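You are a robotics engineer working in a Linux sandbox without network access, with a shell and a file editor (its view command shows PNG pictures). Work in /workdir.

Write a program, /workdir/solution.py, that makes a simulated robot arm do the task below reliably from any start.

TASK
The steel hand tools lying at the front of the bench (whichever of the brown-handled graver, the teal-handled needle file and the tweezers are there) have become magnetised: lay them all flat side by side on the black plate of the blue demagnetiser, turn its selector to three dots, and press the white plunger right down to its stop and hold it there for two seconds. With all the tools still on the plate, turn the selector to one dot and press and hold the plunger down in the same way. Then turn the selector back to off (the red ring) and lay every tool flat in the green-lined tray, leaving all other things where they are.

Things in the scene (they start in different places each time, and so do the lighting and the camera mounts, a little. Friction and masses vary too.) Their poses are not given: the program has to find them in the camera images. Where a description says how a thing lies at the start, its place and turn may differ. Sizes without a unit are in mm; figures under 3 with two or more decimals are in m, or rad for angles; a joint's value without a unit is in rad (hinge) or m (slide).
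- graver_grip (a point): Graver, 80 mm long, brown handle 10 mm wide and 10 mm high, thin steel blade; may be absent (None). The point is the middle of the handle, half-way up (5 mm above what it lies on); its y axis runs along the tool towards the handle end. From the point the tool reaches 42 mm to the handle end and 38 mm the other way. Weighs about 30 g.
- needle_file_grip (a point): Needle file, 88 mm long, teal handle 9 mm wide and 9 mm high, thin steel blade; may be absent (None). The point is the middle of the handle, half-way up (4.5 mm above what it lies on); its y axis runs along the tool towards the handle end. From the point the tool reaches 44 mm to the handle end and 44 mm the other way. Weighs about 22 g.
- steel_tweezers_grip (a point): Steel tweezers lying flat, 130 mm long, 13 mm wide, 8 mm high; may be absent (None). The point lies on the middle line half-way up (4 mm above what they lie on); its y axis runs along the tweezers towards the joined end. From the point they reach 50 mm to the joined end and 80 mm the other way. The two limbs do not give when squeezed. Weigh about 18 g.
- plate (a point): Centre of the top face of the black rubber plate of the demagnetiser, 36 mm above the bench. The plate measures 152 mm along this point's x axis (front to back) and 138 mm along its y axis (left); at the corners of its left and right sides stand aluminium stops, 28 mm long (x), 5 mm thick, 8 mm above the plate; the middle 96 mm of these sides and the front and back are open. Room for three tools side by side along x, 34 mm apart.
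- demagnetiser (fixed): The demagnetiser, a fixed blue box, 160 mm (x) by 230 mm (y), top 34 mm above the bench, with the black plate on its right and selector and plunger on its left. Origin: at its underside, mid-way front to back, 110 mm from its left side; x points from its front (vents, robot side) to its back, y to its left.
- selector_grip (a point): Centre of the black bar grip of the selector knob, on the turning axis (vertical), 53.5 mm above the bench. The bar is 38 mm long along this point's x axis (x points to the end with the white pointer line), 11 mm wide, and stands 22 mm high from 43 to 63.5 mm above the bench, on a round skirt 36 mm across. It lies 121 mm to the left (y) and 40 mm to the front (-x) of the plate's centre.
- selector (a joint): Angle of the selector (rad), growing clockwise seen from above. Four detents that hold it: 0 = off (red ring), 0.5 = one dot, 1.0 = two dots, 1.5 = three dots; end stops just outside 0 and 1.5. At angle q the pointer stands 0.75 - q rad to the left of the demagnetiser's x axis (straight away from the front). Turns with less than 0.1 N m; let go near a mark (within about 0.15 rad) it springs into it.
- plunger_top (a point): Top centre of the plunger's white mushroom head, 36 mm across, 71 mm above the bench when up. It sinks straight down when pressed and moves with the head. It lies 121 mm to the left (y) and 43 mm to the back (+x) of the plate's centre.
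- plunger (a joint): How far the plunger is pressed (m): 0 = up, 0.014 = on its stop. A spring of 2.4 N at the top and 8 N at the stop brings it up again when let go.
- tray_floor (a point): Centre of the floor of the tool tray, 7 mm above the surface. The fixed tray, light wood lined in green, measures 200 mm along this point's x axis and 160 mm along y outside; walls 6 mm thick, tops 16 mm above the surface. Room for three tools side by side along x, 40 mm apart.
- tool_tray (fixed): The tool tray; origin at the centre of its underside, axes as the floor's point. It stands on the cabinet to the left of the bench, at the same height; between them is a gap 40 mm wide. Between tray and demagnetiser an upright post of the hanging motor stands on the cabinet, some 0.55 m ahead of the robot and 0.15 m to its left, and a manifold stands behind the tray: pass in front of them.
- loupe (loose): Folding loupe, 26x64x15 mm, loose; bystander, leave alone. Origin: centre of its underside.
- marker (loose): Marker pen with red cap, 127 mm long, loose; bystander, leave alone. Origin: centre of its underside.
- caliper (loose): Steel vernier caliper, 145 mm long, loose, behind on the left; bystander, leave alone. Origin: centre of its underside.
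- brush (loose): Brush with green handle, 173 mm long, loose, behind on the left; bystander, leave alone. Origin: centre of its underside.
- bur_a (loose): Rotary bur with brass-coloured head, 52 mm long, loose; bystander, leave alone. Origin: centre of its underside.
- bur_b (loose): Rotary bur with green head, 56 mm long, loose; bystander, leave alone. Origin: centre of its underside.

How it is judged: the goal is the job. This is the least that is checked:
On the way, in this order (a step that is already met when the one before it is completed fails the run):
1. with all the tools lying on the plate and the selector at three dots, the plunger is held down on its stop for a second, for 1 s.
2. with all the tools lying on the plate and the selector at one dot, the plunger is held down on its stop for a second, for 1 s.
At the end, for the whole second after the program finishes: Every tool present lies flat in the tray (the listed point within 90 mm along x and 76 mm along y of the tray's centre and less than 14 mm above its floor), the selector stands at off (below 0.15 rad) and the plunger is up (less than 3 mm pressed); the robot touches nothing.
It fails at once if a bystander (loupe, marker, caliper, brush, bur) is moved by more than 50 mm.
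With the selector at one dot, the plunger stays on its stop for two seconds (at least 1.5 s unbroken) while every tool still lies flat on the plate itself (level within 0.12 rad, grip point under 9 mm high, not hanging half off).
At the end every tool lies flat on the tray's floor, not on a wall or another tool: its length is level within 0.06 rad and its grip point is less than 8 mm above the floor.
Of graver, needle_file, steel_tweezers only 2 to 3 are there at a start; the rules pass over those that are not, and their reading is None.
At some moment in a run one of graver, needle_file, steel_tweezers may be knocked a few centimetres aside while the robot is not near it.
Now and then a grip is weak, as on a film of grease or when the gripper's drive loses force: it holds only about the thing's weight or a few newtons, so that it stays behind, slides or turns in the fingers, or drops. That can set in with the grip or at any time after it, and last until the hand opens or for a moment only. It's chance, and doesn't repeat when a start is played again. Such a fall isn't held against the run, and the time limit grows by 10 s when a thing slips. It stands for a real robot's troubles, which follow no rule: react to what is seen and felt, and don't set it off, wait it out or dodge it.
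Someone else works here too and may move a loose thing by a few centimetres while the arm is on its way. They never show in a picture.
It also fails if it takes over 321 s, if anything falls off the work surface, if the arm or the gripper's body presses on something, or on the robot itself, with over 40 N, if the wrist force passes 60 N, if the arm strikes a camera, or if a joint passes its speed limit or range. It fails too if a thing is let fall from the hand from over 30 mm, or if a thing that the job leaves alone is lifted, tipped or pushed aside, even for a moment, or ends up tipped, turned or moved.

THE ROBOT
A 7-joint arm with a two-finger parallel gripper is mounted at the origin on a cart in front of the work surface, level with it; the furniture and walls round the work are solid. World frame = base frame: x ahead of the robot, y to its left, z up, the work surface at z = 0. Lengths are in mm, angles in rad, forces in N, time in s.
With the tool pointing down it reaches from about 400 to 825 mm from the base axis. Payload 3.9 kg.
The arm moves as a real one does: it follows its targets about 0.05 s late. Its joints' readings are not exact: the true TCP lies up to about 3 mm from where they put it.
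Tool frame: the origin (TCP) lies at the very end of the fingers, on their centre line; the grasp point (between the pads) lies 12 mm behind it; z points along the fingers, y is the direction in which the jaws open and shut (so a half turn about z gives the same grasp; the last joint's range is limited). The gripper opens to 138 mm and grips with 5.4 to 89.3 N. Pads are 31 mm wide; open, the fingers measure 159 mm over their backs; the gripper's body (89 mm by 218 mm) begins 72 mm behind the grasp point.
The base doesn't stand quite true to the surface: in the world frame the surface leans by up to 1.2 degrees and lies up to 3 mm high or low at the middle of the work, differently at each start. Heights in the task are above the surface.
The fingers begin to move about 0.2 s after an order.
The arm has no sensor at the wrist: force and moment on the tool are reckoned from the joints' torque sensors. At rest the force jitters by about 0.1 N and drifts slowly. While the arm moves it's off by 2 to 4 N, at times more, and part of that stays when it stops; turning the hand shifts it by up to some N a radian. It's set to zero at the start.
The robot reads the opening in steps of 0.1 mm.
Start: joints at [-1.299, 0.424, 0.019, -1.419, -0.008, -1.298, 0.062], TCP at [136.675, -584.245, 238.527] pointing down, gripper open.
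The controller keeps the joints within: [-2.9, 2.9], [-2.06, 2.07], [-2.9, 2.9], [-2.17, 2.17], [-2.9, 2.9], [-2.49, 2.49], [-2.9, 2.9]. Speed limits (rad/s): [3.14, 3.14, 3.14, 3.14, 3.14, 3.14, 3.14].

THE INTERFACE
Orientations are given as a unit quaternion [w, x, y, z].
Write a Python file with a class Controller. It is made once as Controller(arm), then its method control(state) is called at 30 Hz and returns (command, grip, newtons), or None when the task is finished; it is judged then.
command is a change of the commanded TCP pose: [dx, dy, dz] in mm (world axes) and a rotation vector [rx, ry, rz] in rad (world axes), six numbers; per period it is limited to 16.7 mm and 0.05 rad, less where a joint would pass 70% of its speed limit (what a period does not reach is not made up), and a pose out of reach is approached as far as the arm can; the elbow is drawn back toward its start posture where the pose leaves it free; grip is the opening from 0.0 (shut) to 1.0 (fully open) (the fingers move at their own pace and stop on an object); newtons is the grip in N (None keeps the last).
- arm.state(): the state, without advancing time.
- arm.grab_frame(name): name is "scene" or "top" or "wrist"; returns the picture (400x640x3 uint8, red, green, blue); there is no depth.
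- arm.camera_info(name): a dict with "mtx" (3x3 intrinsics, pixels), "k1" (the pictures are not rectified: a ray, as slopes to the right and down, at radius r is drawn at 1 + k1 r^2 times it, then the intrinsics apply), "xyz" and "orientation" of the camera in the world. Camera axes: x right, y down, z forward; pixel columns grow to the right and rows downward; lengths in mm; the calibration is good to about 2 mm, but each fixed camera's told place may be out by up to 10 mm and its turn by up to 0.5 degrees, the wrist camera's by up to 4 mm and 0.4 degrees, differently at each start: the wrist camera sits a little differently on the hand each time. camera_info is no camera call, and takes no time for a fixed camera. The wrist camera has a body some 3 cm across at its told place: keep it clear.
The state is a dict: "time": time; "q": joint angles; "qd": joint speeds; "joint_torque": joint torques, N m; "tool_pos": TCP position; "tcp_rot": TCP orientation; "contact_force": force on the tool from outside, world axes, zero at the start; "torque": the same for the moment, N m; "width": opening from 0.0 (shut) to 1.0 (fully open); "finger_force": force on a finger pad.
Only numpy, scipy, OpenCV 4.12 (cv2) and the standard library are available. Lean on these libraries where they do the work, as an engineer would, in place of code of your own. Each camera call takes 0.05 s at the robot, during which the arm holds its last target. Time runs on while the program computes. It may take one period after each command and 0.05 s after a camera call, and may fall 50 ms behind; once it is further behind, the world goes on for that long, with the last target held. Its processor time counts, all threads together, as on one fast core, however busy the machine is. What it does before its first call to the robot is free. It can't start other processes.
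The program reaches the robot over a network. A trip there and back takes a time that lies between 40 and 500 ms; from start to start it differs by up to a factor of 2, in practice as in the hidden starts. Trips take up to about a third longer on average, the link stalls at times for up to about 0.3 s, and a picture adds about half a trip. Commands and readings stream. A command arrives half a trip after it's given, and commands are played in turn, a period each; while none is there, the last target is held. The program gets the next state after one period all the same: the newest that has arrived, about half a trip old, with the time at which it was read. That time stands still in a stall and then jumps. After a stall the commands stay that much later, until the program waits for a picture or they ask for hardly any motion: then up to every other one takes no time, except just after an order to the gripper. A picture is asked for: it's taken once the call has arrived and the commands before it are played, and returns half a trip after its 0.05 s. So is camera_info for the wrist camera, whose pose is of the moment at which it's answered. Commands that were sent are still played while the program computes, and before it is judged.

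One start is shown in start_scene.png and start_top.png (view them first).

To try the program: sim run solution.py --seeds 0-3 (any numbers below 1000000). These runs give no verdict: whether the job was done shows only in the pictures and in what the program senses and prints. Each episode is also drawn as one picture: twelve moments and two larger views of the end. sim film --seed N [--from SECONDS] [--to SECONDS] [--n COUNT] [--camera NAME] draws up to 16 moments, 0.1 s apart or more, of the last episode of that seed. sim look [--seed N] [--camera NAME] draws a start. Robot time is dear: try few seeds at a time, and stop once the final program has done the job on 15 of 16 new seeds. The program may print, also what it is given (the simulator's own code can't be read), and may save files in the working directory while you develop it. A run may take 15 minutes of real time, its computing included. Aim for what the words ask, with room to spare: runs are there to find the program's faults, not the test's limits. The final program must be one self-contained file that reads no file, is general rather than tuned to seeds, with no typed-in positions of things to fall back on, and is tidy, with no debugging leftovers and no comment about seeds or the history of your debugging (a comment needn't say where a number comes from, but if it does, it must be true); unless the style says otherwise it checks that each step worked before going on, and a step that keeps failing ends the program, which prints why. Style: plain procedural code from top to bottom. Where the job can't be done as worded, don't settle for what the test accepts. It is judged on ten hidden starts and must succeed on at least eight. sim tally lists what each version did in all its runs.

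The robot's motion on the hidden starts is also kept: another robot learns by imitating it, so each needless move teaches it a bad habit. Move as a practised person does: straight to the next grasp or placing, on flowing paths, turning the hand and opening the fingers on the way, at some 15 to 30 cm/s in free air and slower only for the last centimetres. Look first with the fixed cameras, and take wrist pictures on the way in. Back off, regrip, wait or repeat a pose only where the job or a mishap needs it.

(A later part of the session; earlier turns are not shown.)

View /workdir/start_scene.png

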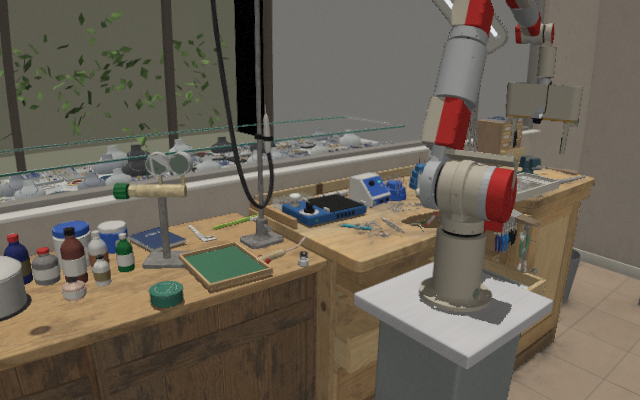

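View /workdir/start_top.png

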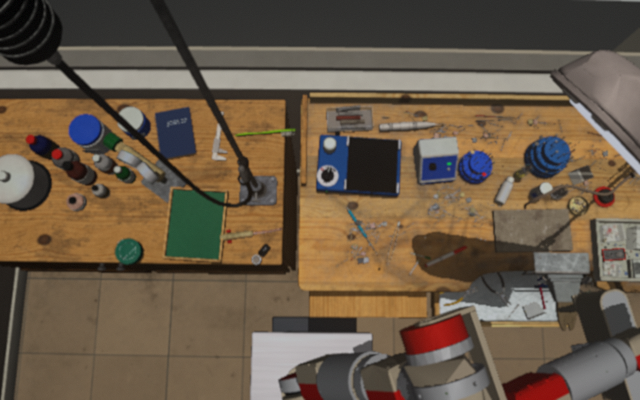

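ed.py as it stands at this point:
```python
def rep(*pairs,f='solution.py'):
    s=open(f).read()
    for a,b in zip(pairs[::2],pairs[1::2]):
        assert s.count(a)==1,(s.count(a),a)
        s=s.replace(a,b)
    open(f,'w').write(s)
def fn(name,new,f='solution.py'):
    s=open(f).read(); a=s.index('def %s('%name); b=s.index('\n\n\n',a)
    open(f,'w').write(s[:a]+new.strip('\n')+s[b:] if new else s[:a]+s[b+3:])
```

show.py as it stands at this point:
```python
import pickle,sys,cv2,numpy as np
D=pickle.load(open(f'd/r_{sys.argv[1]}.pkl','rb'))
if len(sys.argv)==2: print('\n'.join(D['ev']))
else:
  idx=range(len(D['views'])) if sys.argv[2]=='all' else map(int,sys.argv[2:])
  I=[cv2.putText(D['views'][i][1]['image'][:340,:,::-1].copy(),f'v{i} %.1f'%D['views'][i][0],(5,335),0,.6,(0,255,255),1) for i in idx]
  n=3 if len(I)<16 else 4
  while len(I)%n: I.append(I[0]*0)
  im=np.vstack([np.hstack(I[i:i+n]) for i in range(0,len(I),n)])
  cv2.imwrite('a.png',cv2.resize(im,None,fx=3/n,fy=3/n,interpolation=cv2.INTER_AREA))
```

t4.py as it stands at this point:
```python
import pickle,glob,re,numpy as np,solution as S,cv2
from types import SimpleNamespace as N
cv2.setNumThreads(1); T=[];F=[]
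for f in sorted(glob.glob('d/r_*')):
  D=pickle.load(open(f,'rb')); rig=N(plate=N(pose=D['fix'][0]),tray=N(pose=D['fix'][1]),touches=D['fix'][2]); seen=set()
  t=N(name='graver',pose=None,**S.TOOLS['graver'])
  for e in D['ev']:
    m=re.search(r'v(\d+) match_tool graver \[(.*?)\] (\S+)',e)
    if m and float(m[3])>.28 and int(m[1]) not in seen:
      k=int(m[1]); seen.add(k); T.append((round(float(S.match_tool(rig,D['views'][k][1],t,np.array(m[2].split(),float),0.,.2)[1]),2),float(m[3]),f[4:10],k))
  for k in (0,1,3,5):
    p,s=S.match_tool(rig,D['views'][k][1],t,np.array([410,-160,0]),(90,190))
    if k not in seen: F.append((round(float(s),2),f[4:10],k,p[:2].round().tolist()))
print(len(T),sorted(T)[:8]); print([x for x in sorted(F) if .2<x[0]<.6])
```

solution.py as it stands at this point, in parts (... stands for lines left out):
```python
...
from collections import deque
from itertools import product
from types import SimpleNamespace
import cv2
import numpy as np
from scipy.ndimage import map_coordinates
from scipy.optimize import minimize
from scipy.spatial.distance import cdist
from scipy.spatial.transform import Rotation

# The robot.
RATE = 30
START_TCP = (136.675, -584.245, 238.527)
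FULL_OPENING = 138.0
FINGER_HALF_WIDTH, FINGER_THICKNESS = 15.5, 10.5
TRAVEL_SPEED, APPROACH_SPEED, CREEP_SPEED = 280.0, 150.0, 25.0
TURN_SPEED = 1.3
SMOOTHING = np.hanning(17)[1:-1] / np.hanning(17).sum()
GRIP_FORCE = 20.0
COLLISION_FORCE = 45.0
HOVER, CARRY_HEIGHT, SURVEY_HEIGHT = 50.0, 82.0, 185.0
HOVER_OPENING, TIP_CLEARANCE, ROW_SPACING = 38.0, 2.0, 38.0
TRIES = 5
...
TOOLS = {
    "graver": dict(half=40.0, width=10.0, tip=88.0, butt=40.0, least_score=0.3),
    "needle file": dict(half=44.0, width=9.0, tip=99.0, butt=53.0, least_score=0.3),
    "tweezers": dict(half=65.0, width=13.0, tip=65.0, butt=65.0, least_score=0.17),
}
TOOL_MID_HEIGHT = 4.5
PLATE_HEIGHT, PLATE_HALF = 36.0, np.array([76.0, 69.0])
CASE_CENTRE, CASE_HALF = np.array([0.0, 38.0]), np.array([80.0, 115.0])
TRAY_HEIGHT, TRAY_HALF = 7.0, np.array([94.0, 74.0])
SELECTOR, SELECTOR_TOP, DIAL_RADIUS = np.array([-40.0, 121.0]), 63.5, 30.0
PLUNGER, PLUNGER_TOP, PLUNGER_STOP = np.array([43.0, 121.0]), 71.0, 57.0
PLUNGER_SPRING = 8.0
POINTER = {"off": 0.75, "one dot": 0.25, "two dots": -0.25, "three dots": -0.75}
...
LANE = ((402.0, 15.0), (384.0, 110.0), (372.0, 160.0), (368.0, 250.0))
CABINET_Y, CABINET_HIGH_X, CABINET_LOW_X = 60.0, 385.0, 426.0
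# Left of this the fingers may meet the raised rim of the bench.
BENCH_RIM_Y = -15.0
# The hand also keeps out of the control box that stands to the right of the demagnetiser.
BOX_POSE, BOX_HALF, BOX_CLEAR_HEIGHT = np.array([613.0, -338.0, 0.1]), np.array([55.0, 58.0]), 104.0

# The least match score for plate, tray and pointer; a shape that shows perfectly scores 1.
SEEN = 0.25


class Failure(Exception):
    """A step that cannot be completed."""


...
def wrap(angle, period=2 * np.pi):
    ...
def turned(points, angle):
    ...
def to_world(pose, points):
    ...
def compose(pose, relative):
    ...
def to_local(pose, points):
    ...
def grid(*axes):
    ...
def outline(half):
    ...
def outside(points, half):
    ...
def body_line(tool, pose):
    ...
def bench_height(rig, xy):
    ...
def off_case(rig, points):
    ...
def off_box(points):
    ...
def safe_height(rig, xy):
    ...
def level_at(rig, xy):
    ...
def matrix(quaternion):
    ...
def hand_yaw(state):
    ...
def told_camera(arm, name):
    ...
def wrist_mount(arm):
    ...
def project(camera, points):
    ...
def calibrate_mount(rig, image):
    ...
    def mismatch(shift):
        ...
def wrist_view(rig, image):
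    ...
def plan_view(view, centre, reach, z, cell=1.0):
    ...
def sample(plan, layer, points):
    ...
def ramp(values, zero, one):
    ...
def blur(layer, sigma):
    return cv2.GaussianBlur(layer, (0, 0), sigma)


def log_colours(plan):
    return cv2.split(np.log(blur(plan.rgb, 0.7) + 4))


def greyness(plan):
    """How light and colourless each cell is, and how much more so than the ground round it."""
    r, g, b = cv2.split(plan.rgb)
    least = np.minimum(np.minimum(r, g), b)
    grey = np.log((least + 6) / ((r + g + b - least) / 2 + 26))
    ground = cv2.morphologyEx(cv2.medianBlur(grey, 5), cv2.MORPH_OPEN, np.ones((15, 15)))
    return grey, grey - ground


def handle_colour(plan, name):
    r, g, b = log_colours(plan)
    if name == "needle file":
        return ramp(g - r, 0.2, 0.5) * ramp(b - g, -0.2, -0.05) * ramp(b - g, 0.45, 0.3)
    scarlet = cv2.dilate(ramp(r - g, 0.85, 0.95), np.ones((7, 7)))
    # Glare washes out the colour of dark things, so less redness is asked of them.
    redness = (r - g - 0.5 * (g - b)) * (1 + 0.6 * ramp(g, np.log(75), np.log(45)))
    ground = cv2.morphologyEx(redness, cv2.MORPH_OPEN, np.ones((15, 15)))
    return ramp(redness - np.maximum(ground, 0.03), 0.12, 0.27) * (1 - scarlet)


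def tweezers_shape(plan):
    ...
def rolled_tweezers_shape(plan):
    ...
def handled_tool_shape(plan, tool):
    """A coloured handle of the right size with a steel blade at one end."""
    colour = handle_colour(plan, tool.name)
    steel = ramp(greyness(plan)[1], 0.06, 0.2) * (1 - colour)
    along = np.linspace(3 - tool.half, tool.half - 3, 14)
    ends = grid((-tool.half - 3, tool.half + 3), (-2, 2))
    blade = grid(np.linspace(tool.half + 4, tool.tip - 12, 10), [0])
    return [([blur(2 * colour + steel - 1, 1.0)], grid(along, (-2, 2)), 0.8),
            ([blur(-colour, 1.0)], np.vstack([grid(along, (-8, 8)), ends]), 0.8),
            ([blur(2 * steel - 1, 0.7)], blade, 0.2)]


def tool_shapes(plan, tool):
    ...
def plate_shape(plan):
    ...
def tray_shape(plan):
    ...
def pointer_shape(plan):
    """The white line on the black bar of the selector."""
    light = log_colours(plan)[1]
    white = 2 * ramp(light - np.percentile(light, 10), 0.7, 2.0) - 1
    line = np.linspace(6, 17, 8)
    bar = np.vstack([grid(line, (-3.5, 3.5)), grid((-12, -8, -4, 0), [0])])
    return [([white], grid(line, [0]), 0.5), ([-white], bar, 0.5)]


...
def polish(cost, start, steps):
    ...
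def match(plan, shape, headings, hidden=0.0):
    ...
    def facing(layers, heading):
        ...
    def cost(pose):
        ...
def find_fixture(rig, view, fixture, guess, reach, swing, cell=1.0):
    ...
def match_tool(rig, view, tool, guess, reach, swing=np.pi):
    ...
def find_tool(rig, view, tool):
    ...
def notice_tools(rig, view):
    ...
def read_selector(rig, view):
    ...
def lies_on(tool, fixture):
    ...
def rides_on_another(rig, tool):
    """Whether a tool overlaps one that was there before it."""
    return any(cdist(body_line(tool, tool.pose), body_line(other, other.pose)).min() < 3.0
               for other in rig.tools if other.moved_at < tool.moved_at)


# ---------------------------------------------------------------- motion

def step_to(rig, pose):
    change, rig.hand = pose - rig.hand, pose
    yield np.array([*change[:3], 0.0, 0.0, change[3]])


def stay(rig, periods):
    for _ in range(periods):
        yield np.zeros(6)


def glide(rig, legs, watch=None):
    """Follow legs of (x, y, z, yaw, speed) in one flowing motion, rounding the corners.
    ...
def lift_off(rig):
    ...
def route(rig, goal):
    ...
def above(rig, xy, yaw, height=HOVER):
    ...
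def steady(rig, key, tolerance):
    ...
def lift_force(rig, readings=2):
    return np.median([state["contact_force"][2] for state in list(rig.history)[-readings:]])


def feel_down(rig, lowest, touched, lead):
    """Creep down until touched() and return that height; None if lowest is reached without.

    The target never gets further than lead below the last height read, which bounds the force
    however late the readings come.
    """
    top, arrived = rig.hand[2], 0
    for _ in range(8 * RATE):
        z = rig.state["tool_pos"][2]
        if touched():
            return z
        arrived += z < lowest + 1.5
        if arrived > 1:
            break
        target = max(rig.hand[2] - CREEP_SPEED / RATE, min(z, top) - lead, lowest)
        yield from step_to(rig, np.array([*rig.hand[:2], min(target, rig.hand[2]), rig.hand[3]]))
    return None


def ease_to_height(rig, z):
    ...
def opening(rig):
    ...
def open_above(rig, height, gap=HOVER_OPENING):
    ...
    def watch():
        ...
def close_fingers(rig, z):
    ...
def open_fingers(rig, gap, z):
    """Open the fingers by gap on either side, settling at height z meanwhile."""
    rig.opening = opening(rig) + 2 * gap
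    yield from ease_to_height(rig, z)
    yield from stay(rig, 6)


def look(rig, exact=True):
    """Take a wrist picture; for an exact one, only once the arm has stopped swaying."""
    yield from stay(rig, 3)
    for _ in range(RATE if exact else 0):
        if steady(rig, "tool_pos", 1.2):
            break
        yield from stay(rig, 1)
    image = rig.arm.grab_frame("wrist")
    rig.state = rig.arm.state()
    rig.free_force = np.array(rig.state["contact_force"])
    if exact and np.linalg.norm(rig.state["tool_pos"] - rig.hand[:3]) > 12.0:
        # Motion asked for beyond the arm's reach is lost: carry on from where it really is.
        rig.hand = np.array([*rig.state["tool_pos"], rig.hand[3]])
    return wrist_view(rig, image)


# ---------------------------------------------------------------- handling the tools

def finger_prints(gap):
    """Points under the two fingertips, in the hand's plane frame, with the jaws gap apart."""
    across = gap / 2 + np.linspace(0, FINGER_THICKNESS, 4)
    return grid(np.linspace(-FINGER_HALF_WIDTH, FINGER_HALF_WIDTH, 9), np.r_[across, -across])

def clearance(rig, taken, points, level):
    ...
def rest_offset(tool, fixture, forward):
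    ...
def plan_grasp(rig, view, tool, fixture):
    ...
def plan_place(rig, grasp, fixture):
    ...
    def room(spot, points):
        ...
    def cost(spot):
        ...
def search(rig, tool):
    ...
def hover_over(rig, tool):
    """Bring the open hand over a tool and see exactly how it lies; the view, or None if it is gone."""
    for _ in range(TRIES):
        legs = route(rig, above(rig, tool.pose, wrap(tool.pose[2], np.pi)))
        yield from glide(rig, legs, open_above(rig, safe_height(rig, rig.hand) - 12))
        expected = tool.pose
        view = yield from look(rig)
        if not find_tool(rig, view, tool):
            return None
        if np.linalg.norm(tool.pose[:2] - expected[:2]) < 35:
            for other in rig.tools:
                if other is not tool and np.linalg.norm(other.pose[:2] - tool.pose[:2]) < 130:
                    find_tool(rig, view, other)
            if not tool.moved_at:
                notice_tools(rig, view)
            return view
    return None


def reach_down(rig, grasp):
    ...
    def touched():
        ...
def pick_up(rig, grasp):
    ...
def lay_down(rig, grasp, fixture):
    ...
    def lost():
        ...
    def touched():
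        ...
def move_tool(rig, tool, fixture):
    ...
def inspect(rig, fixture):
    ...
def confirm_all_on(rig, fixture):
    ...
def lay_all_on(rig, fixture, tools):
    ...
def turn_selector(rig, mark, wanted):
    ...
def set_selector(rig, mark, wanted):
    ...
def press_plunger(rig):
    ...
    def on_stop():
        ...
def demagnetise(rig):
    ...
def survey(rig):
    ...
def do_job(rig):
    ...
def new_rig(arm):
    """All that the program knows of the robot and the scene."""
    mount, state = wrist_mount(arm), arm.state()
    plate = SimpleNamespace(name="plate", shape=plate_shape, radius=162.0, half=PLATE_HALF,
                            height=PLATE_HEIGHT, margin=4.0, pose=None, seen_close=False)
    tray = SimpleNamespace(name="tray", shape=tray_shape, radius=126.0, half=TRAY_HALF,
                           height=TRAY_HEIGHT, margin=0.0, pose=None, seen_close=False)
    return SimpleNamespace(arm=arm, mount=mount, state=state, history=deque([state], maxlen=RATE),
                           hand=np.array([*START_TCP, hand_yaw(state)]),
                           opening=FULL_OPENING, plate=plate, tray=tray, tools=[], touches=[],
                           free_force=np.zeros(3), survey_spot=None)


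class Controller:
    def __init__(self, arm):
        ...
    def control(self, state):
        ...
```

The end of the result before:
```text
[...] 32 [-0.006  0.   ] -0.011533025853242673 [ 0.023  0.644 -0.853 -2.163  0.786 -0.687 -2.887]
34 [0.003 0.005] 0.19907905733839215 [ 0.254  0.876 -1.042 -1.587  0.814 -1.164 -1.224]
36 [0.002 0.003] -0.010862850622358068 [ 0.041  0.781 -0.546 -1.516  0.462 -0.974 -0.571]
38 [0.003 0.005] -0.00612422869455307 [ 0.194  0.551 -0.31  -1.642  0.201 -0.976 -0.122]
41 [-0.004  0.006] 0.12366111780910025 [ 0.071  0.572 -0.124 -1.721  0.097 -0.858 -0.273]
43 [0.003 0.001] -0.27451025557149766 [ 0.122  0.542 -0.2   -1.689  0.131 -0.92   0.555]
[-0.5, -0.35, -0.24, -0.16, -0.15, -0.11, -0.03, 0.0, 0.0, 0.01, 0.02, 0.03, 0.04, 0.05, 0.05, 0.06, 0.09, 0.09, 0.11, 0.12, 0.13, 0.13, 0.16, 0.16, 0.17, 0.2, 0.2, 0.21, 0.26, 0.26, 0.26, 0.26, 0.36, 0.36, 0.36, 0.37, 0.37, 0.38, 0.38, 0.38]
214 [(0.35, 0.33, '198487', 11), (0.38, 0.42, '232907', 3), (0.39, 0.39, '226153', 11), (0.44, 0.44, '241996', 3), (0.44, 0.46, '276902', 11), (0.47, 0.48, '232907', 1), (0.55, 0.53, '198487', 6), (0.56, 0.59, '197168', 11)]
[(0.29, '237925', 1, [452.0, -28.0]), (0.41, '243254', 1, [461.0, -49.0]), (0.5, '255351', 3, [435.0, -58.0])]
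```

```bash
cd /workdir; python3 - <<'E'
from ed import rep,fn
fn('step_to','''
def step_to(rig, pose):
    """Command one period's motion, noting when the arm may not be able to make all of it."""
    change, rig.hand = pose - rig.hand, pose
    rig.strained |= np.hypot(*pose[:2]) < NEAREST_REACH or np.abs(rig.state["qd"]).max() > JOINT_SPEED
    yield np.array([*change[:3], 0.0, 0.0, change[3]])
''')
fn('look','''
def look(rig, exact=True):
    """Take a wrist picture; for an exact one, only once the arm has stopped swaying.

    Motion that a strained arm could not make is lost, so it then carries on from where it stands.
    """
    yield from stay(rig, RATE if rig.strained else 3)
    for _ in range(RATE if exact else 0):
        if steady(rig, "tool_pos", 1.2):
            break
        yield from stay(rig, 1)
    image = rig.arm.grab_frame("wrist")
    rig.state = rig.arm.state()
    rig.free_force = np.array(rig.state["contact_force"])
    if rig.strained:
        rig.hand, rig.strained = np.array([*rig.state["tool_pos"], hand_yaw(rig.state)]), False
    return wrist_view(rig, image)
''')
rep('FULL_OPENING = 138.0','NEAREST_REACH, JOINT_SPEED = 385.0, 2.15\nFULL_OPENING = 138.0','free_force=np.zeros(3),','free_force=np.zeros(3), strained=False,',
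'''        target = max(rig.hand[2] - CREEP''','''        if steady(rig, "tool_pos", 0.15):
            lead = min(lead + 0.03, 7.0)
        target = max(rig.hand[2] - CREEP''',
'''    The target never gets further than lead below the last height read, which bounds the force
    however late the readings come.''','''    The target keeps within lead of the last height read, which bounds the force however late the
    readings come. The lead grows slowly while the hand stands still.''',
'''        legs = route(rig, above(rig, tool.pose, wrap(tool.pose[2], np.pi)))
''','''        easy_yaw = np.arctan2(tool.pose[1], tool.pose[0]) / 2
        legs = route(rig, above(rig, tool.pose, easy_yaw + wrap(tool.pose[2] - easy_yaw, np.pi)))
''')
E
sim run solution.py --seeds 1003; sim run solution.py --seeds 2000-2007 | tee f1.txt
```

```text
seed 1003: ran (92.9 s, 2.92 s of it while the program computed)
  peaks (forces smoothed over 0.04 s; joint_speed as a share of its limit): {'wrist_N': 21.22, 'joint_speed': 0.37}; upsets: ['graver was moved 34 mm at 2.3 s', 'needle_file knocked at 10.5 s']
  printed:
    done: tweezers, graver, needle file
seed 1003 drawn, picture: /workdir/pics/film_60_1003.png
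1 run
seed 2000: ran (70.28 s, 5.5 s of it while the program computed)
  peaks (forces smoothed over 0.04 s; joint_speed as a share of its limit): {'wrist_N': 18.11, 'joint_speed': 0.37}; upsets: ['graver was moved 18 mm at 2.5 s']
  printed:
    the graver is not where it was
    the graver does not lie properly on the plate
    stopped: the selector's pointer cannot be seen
seed 2001: ran (71.31 s, 2.64 s of it while the program computed)
  peaks (forces smoothed over 0.04 s; joint_speed as a share of its limit): {'wrist_N': 21.7, 'joint_speed': 0.42}
  printed:
    done: tweezers, needle file
seed 2002: ran (70.43 s, 3.23 s of it while the program computed)
  peaks (forces smoothed over 0.04 s; joint_speed as a share of its limit): {'wrist_N': 20.73, 'joint_speed': 0.45}
  printed:
    done: tweezers, needle file
seed 2003: ran (67.39 s, 2.22 s of it while the program computed)
  peaks (forces smoothed over 0.04 s; joint_speed as a share of its limit): {'wrist_N': 17.94, 'joint_speed': 0.51}
  printed:
    done: tweezers, graver
seed 2004: ran (86.47 s, 3.08 s of it while the program computed)
  peaks (forces smoothed over 0.04 s; joint_speed as a share of its limit): {'wrist_N': 22.75, 'joint_speed': 0.37}; upsets: ['graver was moved 35 mm at 2.2 s', 'graver knocked at 63.6 s']
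  printed:
    done: tweezers, needle file, graver
seed 2005: ran (94.89 s, 4.08 s of it while the program computed)
  peaks (forces smoothed over 0.04 s; joint_speed as a share of its limit): {'wrist_N': 17.66, 'joint_speed': 0.54}; upsets: ['graver was moved 27 mm at 3.0 s', 'graver knocked at 60.7 s']
  printed:
    the graver is not where it was
    done: tweezers, graver, needle file
seed 2006: ran (71.02 s, 3.3 s of it while the program computed)
  peaks (forces smoothed over 0.04 s; joint_speed as a share of its limit): {'wrist_N': 19.79, 'joint_speed': 0.47}; upsets: ['graver was moved 24 mm at 1.8 s', 'graver knocked at 58.6 s']
  printed:
    done: tweezers, graver
seed 2007: ran (99.13 s, 3.42 s of it while the program computed)
  peaks (forces smoothed over 0.04 s; joint_speed as a share of its limit): {'wrist_N': 23.02, 'joint_speed': 0.37}; upsets: ['graver was moved 34 mm at 2.4 s', 'needle_file knocked at 58.2 s']
  printed:
    the needle file slipped from the fingers
    the tweezers slipped from the fingers
    done: tweezers, needle file, graver
seed 2000 drawn, picture: /workdir/pics/film_68_2000.png
seed 2001 drawn, picture: /workdir/pics/film_68_2001.png
seed 2002 drawn, picture: /workdir/pics/film_68_2002.png
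seed 2003 drawn, picture: /workdir/pics/film_68_2003.png
seed 2004 drawn, picture: /workdir/pics/film_68_2004.png
seed 2005 drawn, picture: /workdir/pics/film_68_2005.png
seed 2006 drawn, picture: /workdir/pics/film_68_2006.png
seed 2007 drawn, picture: /workdir/pics/film_68_2007.png
8 run
```

```bash
cd /workdir; cat solution.py hooks.py > dev.py; sim run dev.py --seeds 2000 | tee out.txt; n=$(grep -o 'id [0-9]*' out.txt | cut -c4-); python3 show.py $n | grep -E "graver|selector|look|fixture"; python3 show.py $n all
```

View /workdir/a.png

```text
seed 2000: ran (74.73 s, 5.7 s of it while the program computed)
  peaks (forces smoothed over 0.04 s; joint_speed as a share of its limit): {'wrist_N': 19.43, 'joint_speed': 0.37}; upsets: ['graver was moved 18 mm at 2.1 s']
  printed:
    32.0 the graver does not lie properly on the plate
    41.4 the graver does not lie properly on the plate
    73.3 stopped: the selector's pointer cannot be seen
    id 235684
seed 2000 drawn, picture: /workdir/pics/film_69_2000.png
1 run
0.0 v-1 find_fixture plate True [ 616.71 -167.72   -0.08]
0.0 v-1 find_fixture tray True [406.72 331.46   0.12]
3.1 v0 look [ 421.71 -117.72  185.      0.  ] [-1.39 -2.07 -0.24]
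3.1 v0 find_fixture plate False [ 616.71 -167.72   -0.08]
3.1 v0 match_tool graver [451.75 -45.54  -3.03] 0.54 d [ 25.04 112.18]
5.8 v1 look [ 408.78 -182.43   50.      0.29] [1.31 0.77 0.36]
10.5 v2 look [ 619.66 -129.83   89.24   -0.08] [-0.34 -0.86 -0.07]
10.5 v2 find_fixture plate True [ 610.87 -173.7    -0.08]
14.4 v3 look [451.75 -45.54  53.15   0.11] [-0.13 -0.4   0.43]
14.4 v3 match_tool graver [426.11 -46.02  -3.02] 0.31 d [-25.64  -0.48]
14.4 v3 match_tool graver [421.13 -46.55  -3.02] 0.34 d [-30.62  -1.01]
19.7 v4 look [ 626.81 -175.04   88.6    -0.08] [0.22 0.09 0.75]
23.6 v5 look [ 450.76 -274.73   55.89   -0.44] [-0.16 -0.94  1.6 ]
27.9 v6 look [ 601.86 -211.07   89.53   -0.08] [-0.68  0.19  0.05]
27.9 v6 match_tool graver [ 660.   -176.03    3.06] 0.79 d [32.65 -0.83]
27.9 v6 match_tool graver [ 660.13 -176.07    3.06] 0.78 d [32.77 -0.87]
32.0 v7 look [581.17 -49.77  99.42  -0.08] [ 0.04 -0.85  1.16]
32.0 v7 match_tool graver [ 660.75 -178.35    3.07] 0.83 d [ 0.63 -2.28]
32.0 v7 the graver does not lie properly on the plate
33.7 v8 look [ 660.75 -178.35   88.36   -0.07] [-0.25 -0.37 -0.3 ]
33.7 v8 match_tool graver [ 638.84 -175.28    3.08] 0.51 d [-21.91   3.07]
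33.7 v8 match_tool graver [ 634.21 -175.1     3.07] 0.5 d [-26.54   3.24]
37.7 v9 look [ 626.81 -175.04   88.63   -0.08] [-0.45  0.11 -0.14]
41.4 v10 look [581.17 -49.77  99.42  -0.08] [ 0.27 -2.56  1.12]
41.4 v10 match_tool graver [ 651.01 -178.39    3.06] 0.84 d [24.03 -3.05]
41.4 v10 match_tool graver [ 651.13 -178.4     3.06] 0.84 d [24.15 -3.06]
41.4 v10 the graver does not lie properly on the plate
42.9 v11 look [ 651.13 -178.4    88.45   -0.08] [-0.13 -0.06 -0.02]
42.9 v11 match_tool graver [ 632.13 -174.93    3.07] 0.52 d [-18.99   3.47]
42.9 v11 match_tool graver [ 632.17 -174.92    3.07] 0.52 d [-18.96   3.48]
46.4 v12 look [ 626.81 -175.04   88.63   -0.08] [-1.79  0.85 -0.53]
50.5 v13 look [581.17 -49.77  99.4   -0.08] [ 0.07 -1.02  0.95]
50.5 v13 match_tool graver [ 648.17 -177.41    3.07] 0.81 d [20.78 -1.8 ]
50.5 v13 match_tool graver [ 647.63 -177.35    3.07] 0.82 d [20.24 -1.74]
50.5 v13 find_fixture plate True [ 610.   -172.74   -0.08]
50.5 v13 read_selector one dot
55.7 v14 look [580.08 -48.86  99.39  -0.08] [ 0.82 -0.23  0.95]
55.7 v14 match_tool graver [ 647.5  -178.22    3.07] 0.82 d [-0.13 -0.87]
55.7 v14 read_selector three dots
64.6 v15 look [580.08 -48.86  99.39  -0.08] [-0.39  0.08 -0.32]
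64.6 v15 match_tool graver [ 648.38 -178.84    3.07] 0.84 d [ 0.88 -0.62]
64.6 v15 read_selector one dot
73.3 v16 look [580.08 -48.86  99.39  -0.08] [-0.14 -0.5   1.82]
73.3 v16 match_tool graver [ 648.1  -179.59    3.06] 0.83 d [-0.28 -0.75]
73.3 v16 stopped: the selector's pointer cannot be seen
```

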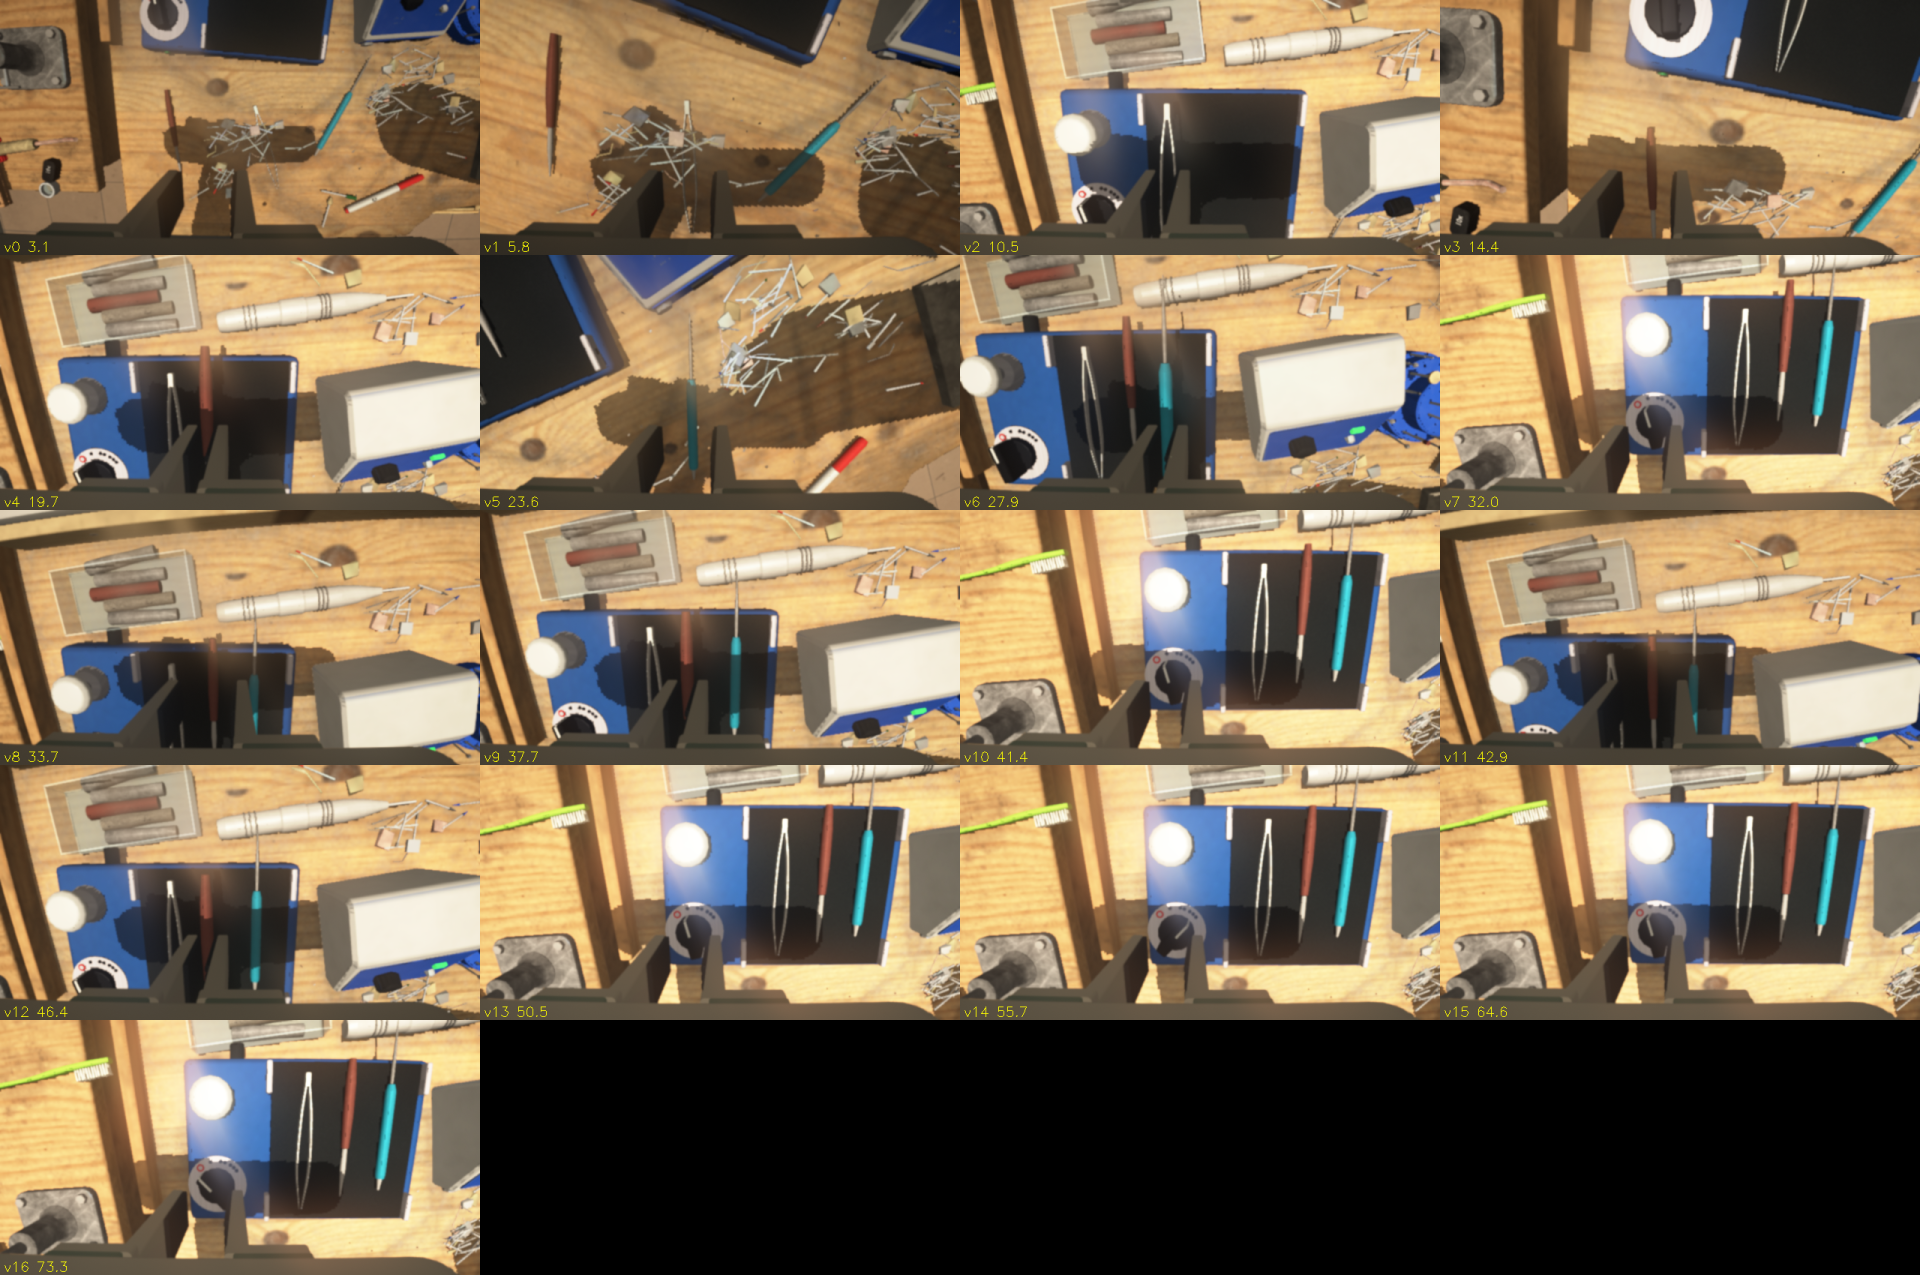

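```bash
cd /workdir; python3 - <<'E'
import pickle,solution as S,numpy as np,cv2
from scipy.optimize import nnls
np.set_printoptions(precision=3,suppress=True,linewidth=150)
D=pickle.load(open('d/r_235684.pkl','rb'))
P,L=pickle.load(open('d/p2_248272.pkl','rb'))
for v,pose in ((D['views'][0][1],D['fix'][0]),(D['views'][1][1],D['fix'][0])):
  m=np.zeros((400,640),np.uint8); c=S.to_world(pose,[(-71,-62),(-71,62),(70,62),(70,-62)]); cv2.fillConvexPoly(m,S.project(v,np.c_[c,[36]*4]).astype(np.int32),1); m=m>0
  for gam in (1,2.2):
   for thr in (0,.3,.5):
    im=(v['image']/255.)**gam; sg=(3,6,10,16,25,40,70)
    A=np.stack([cv2.GaussianBlur(np.maximum(im-thr,0),(0,0),s)[m].ravel() for s in sg]+[np.ones(m.sum()*3)],1); x,r=nnls(A,im[m].ravel()); print(gam,thr,x,r/np.sqrt(len(A))/im[m].std())
import glob
for f in sorted(glob.glob('d/r_*')):
  V=pickle.load(open(f,'rb'))['views']; o=[]
  for k in (0,1,2,3,4,5):
    im=((V[k][1]['image'][...,0]/255.)**2.2).astype(np.float32); o.append(np.percentile(cv2.blur(im,(5,5))/cv2.GaussianBlur(im,(0,0),25),.1))
  print(f[4:10],np.array(o))
E
```

```text
1 0 [0.457 0.    0.    0.    0.    0.132 0.031 0.021] 0.17649581458565008
1 0.3 [0.    0.085 0.27  0.    0.013 0.403 0.    0.089] 0.2865732905462346
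1 0.5 [0.    0.976 0.601 0.    0.574 0.299 0.    0.101] 0.4770264746319465
2.2 0 [0.123 0.    0.017 0.011 0.005 0.048 0.    0.003] 0.2144371565074217
2.2 0.3 [0.    0.279 0.177 0.    0.155 0.022 0.    0.007] 0.5370396911767488
2.2 0.5 [0.    0.    3.166 0.    0.596 0.239 0.    0.008] 0.6708379599455337
1 0 [0.998 0.    0.    0.    0.001 0.    0.    0.   ] 0.16877775939137796
1 0.3 [33.567  1.9    0.     0.     0.06   0.285  0.     0.085] 0.41884084228093504
1 0.5 [0.    0.    0.    0.    0.541 0.292 0.    0.093] 0.5334648774053313
2.2 0 [0.994 0.    0.    0.    0.    0.    0.    0.   ] 0.1620767848302367
2.2 0.3 [0.    0.    0.    0.    0.156 0.025 0.    0.006] 0.5901481998993164
2.2 0.5 [0.    0.83  0.328 0.    1.232 0.338 0.    0.006] 0.6235941443708266
197168 [0.004 0.004 0.006 0.004 0.003 0.007]
198487 [0.002 0.001 0.008 0.003 0.007 0.002]
207592 [0.003 0.005 0.008 0.002 0.012 0.001]
220041 [0.007 0.007 0.041 0.015 0.032 0.02 ]
225363 [0.003 0.008 0.007 0.005 0.006 0.004]
226153 [0.002 0.002 0.003 0.005 0.006 0.002]
226698 [0.016 0.016 0.024 0.023 0.021 0.018]
232780 [0.001 0.    0.004 0.    0.001 0.001]
232907 [0.002 0.006 0.004 0.008 0.008 0.004]
234702 [0.001 0.    0.001 0.001 0.002 0.003]
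235684 [0.008 0.012 0.03  0.016 0.04  0.045]
237925 [0.001 0.004 0.002 0.002 0.002 0.002]
238504 [0.001 0.001 0.002 0.002 0.002 0.003]
241996 [0.003 0.003 0.014 0.002 0.006 0.003]
243254 [0.009 0.004 0.009 0.009 0.012 0.015]
251972 [0.001 0.001 0.002 0.001 0.006 0.005]
253531 [0.002 0.001 0.003 0.005 0.002 0.01 ]
254820 [0.001 0.009 0.003 0.003 0.002 0.006]
255351 [0.001 0.001 0.002 0.    0.002 0.   ]
256329 [0.002 0.001 0.007 0.004 0.006 0.004]
264146 [0.001 0.001 0.001 0.007 0.001 0.005]
264173 [0.001 0.002 0.002 0.001 0.003 0.005]
275094 [0.001 0.001 0.003 0.002 0.003 0.002]
276902 [0.002 0.002 0.003 0.002 0.003 0.003]
```

```bash
cd /workdir; cat > t5.py <<'E'
import pickle,solution as S,numpy as np,cv2
np.set_printoptions(precision=2,suppress=True,linewidth=150)
D=pickle.load(open('d/r_235684.pkl','rb')); I=[]
for k,p,z in ((0,(452,-45,-3.03),6),(3,(452,-43,-3.02),6),(8,(660,-177,3.07),42),(11,(651,-176,3.07),42),(5,(480,-289,-.44),6)):
  p=np.array(p); pl=S.plan_view(D['views'][k][1],p,80.,z); r,g,b=S.log_colours(pl); h=r-g-.5*(g-b) if k!=5 else g-r
  for t in (0,9): print(k,S.sample(pl,h,S.to_world(p,S.grid(np.linspace(-35,35,10),[t]))),S.sample(pl,np.exp(g) if k!=5 else b-g,S.to_world(p,S.grid(np.linspace(-35,35,10),[t]))))
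  I.append(cv2.resize(np.vstack([pl.rgb[...,::-1]]+[np.dstack([np.clip(x,0,1)*255]*3) for x in (h*2+.3,S.handle_colour(pl,'graver' if k!=5 else 'needle file'))]).astype(np.uint8),None,fx=2.2,fy=2.2))
cv2.imwrite('a.png',np.hstack(I))
c=S.to_world(D['fix'][0],S.SELECTOR); pl=S.plan_view(D['views'][16][1],c,22.,65,.5); g=S.log_colours(pl)[1]
for t in (0,3.5): print(S.sample(pl,g,S.to_world((*c,.67),S.grid(np.linspace(6,17,6),[t]))))
E
python3 t5.py
```

View /workdir/a.png

```text
0 [0.29 0.32 0.34 0.35 0.37 0.38 0.31 0.2  0.2  0.22] [83.94 81.96 81.33 79.15 77.75 77.05 66.55 51.28 50.06 49.1 ]
0 [0.01 0.03 0.01 0.04 0.03 0.06 0.06 0.1  0.07 0.09] [170.98 150.65 171.9  156.9  168.48 155.38 100.71  69.12  77.27  72.35]
3 [0.19 0.21 0.13 0.17 0.22 0.28 0.3  0.33 0.35 0.36] [122.47 113.35  82.63  68.22  57.99  49.88  46.72  43.54  41.05  40.64]
3 [-0.03  0.02  0.04  0.05  0.06  0.09  0.07  0.1   0.07  0.09] [200.79 181.12 116.46 106.41 101.25  89.28  92.67  76.94  85.7   80.44]
8 [0.25 0.19 0.21 0.26 0.34 0.37 0.39 0.42 0.43 0.42] [105.72  82.07  62.58  50.9   43.23  39.4   37.85  36.49  35.4   35.53]
8 [0.09 0.1  0.09 0.11 0.1  0.09 0.07 0.04 0.02 0.  ] [101.67  79.66  65.33  52.78  41.16  32.95  27.88  24.95  23.69  23.65]
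11 [0.29 0.21 0.24 0.31 0.36 0.39 0.42 0.41 0.41 0.43] [101.62  74.38  56.87  46.53  41.27  38.74  37.63  36.79  36.42  36.29]
11 [0.1  0.1  0.1  0.11 0.1  0.07 0.05 0.04 0.01 0.  ] [86.99 69.61 57.24 45.61 35.86 30.28 26.23 24.22 23.7  23.68]
5 [ 0.42  0.29  0.16  0.04 -0.02  0.03 -0.18 -0.19 -0.19 -0.19] [-0.03 -0.06 -0.09 -0.15 -0.17 -0.15 -0.32 -0.33 -0.32 -0.31]
5 [-0.26 -0.25 -0.22 -0.2  -0.2  -0.21 -0.2  -0.19 -0.19 -0.19] [-0.4  -0.38 -0.33 -0.34 -0.34 -0.35 -0.37 -0.33 -0.33 -0.35]
[4.92 4.92 4.92 4.93 4.92 4.85]
[3.69 3.69 3.7  3.75 3.98 4.32]
```

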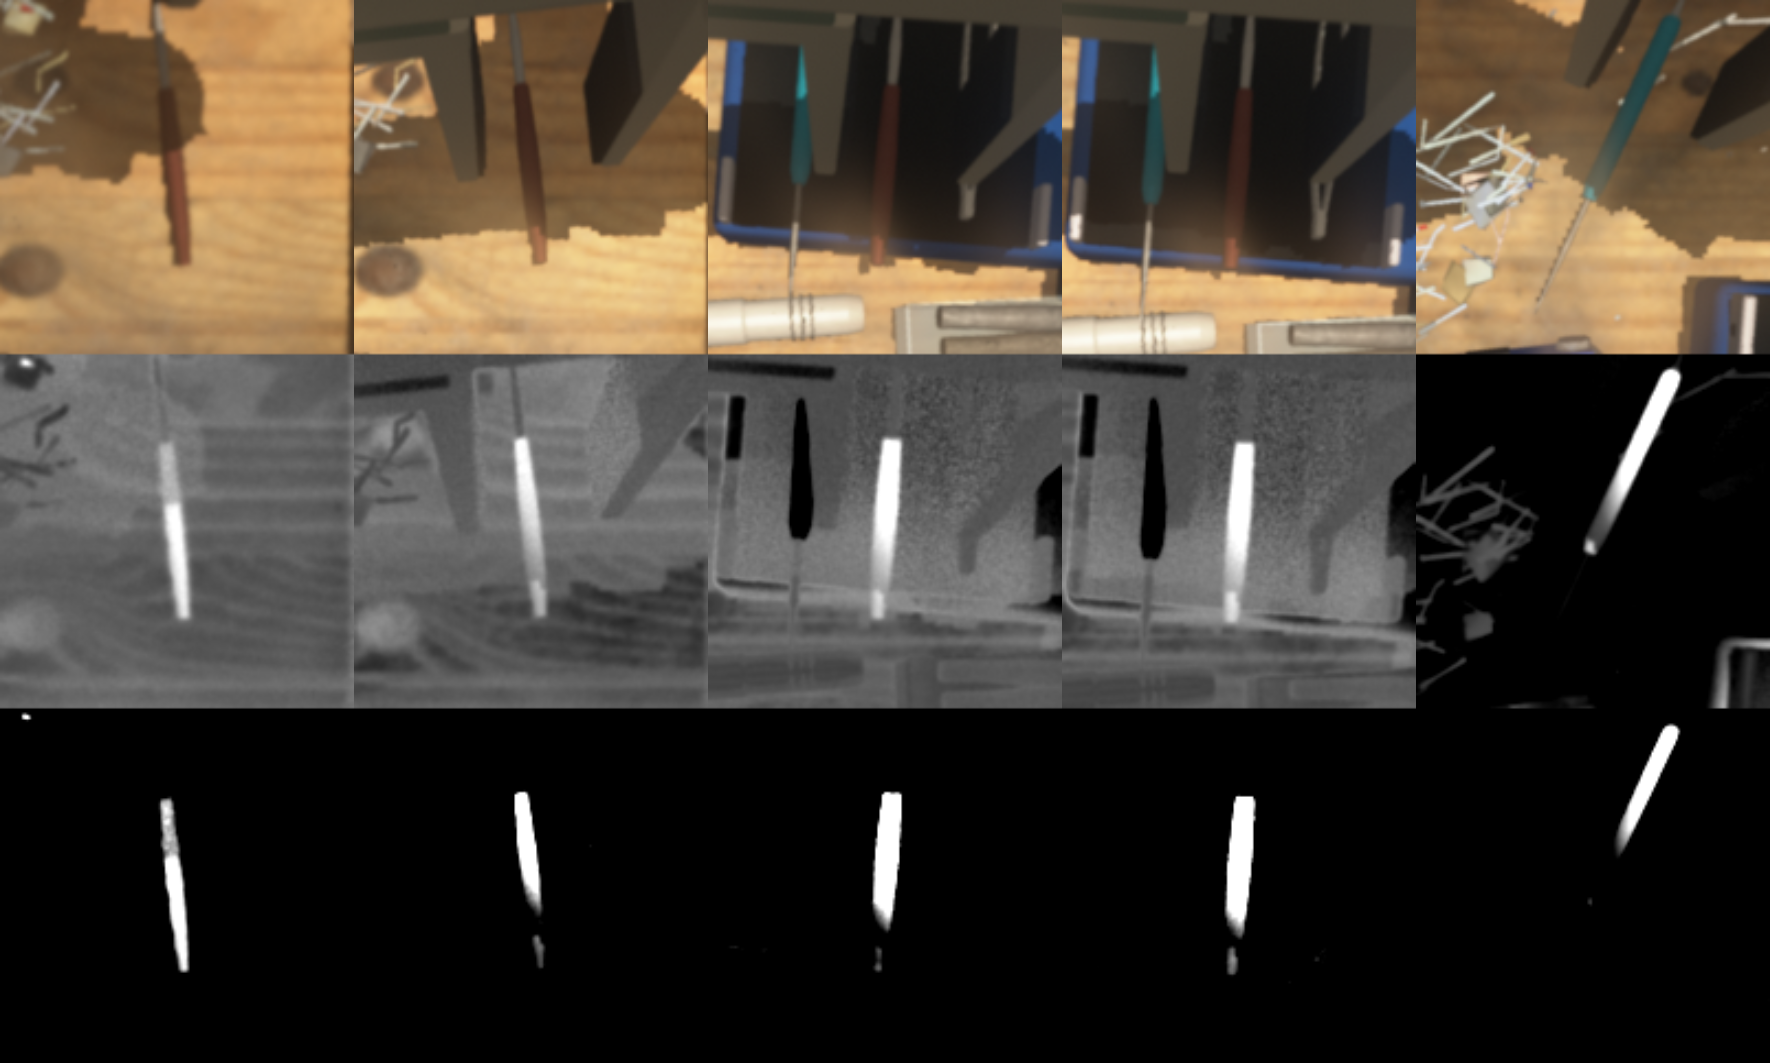

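```bash
cd /workdir; python3 - <<'E'
from ed import rep,fn
rep('''    # Glare washes out the colour of dark things, so less redness is asked of them.
    redness = (r - g - 0.5 * (g - b)) * (1 + 0.6 * ramp(g, np.log(75), np.log(45)))
    ground = cv2.morphologyEx(redness, cv2.MORPH_OPEN, np.ones((15, 15)))
    return ramp(redness - np.maximum(ground, 0.03), 0.12, 0.27) * (1 - scarlet)''','''    # Glare washes the brown out, so it need only be a little redder than the ground round it.
    redness = r - g - 0.5 * (g - b)
    return ramp(redness - np.maximum(ground(redness), 0.06), 0.05, 0.12) * (1 - scarlet)''',
'''    ground = cv2.morphologyEx(cv2.medianBlur(grey, 5), cv2.MORPH_OPEN, np.ones((15, 15)))
    return grey, grey - ground''','''    return grey, grey - ground(grey)''',
'def greyness(','''def ground(layer):
    """A layer without its narrow peaks and ridges."""
    return cv2.morphologyEx(cv2.medianBlur(layer, 5), cv2.MORPH_OPEN, np.ones((15, 15)))


def greyness(''',
'ramp(light - np.percentile(light, 10), 0.7, 2.0)','ramp(light - ground(light), 0.3, 0.9)',
'''    blade = grid(np.linspace(tool.half + 4, tool.tip - 12, 10), [0])
''','''    blade = np.linspace(tool.half + 4, tool.tip - 12, 8)
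''','''0.7)], blade, 0.2)]''','''0.7)], grid(blade, [0]), 0.2),
            ([blur(-steel, 0.7)], grid(blade[::2], (-4, 4)), 0.12)]''','grid(along, (-2, 2)), 0.8','grid(along, (-2.4, 2.4)), 0.8',
'SEEN = 0.25','SEEN = 0.18')
E
cat > t4.py <<'E'
import pickle,glob,re,numpy as np,solution as S,cv2
from types import SimpleNamespace as N
from multiprocessing import Pool
cv2.setNumThreads(1)
def one(f):
  D=pickle.load(open(f,'rb')); rig=N(plate=N(pose=D['fix'][0]),tray=N(pose=D['fix'][1]),touches=D['fix'][2]); T=[];F=[];Pn=[]
  for name in ('graver','needle file'):
    t=N(name=name,pose=None,**S.TOOLS[name]); seen={}
    for e in D['ev']:
      m=re.search(r'v(\d+) match_tool '+name+r' \[(.*?)\] (\S+)',e)
      if m and float(m[3])>.3: seen[int(m[1])]=np.array(m[2].split(),float),float(m[3])
    for k,(p,s0) in seen.items():
      q,s=S.match_tool(rig,D['views'][k][1],t,p,30.); T.append((round(float(s),2),s0,name[0],f[4:10],k,round(np.linalg.norm((q-p)[:2])),round(abs(S.wrap(q[2]-p[2]))),q[:2].round().tolist()))
    for k in (0,1,3,5):
      p,s=S.match_tool(rig,D['views'][k][1],t,np.array([410,-160,0]),(90,190))
      if k not in seen and not any(np.linalg.norm((p-q)[:2])<30 for q,_ in seen.values()): F.append((round(float(s),2),name[0],f[4:10],k,p[:2].round().tolist()))
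  for e in D['ev']+(['0 v16 read_selector off'] if '235684' in f else []):
    m=re.search(r'v(\d+) read_selector (.*)',e)
    if m:
      c=S.to_world(rig.plate.pose,S.SELECTOR); pl=S.plan_view(D['views'][int(m[1])][1],c,22.,S.bench_height(rig,c)[0]+63.5,.5); q,s=S.match(pl,S.pointer_shape(pl),rig.plate.pose[2]+np.linspace(-.9,.9,19)); Pn.append((s,q[2]-rig.plate.pose[2]-S.POINTER[m[2]]))
  return T,F,Pn
R=Pool(4).map(one,sorted(glob.glob('d/r_*'))); T,F,P=[sum((r[i] for r in R),[]) for i in range(3)]
print(len(T),*sorted(T)[:8],'moved',*[x for x in T if x[5]>7 or x[6]],'false',*sorted(F)[-6:],sep='\n'); P=np.array(P); print(len(P),np.sort(P[:,0])[:5],np.sort(abs(P[:,1]))[-5:])
E
python3 t4.py
```

```text
445
(0.33, 0.37, 'n', '232907', 6, 3, 0, [599.0, -168.0])
(0.34, 0.34, 'g', '198487', 11, 0, 0, [632.0, -165.0])
(0.36, 0.36, 'n', '251972', 15, 1, 0, [638.0, -174.0])
(0.36, 0.37, 'n', '256329', 12, 0, 0, [649.0, -158.0])
(0.36, 0.39, 'n', '207592', 11, 13, 0, [639.0, -162.0])
(0.37, 0.41, 'g', '226153', 11, 2, 0, [579.0, -171.0])
(0.38, 0.38, 'n', '241996', 6, 0, 0, [575.0, -169.0])
(0.38, 0.42, 'g', '232907', 3, 1, 0, [434.0, -237.0])
moved
(0.36, 0.39, 'n', '207592', 11, 13, 0, [639.0, -162.0])
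(0.48, 0.34, 'g', '235684', 3, 28, 0, [449.0, -43.0])
(0.65, 0.5, 'g', '235684', 8, 24, 0, [658.0, -177.0])
(0.72, 0.52, 'g', '235684', 11, 20, 0, [652.0, -177.0])
false
(0.12, 'g', '264173', 1, [323.0, -107.0])
(0.12, 'n', '238504', 3, [510.0, -337.0])
(0.13, 'g', '234702', 3, [304.0, -29.0])
(0.13, 'g', '238504', 1, [389.0, -186.0])
(0.13, 'g', '254820', 1, [493.0, -115.0])
(0.13, 'n', '254820', 1, [489.0, -99.0])
75 [0.7272296  0.73411638 0.84663641 0.89696532 0.89942461] [0.14148334 0.14262731 0.15451895 0.15620177 0.18764964]
```

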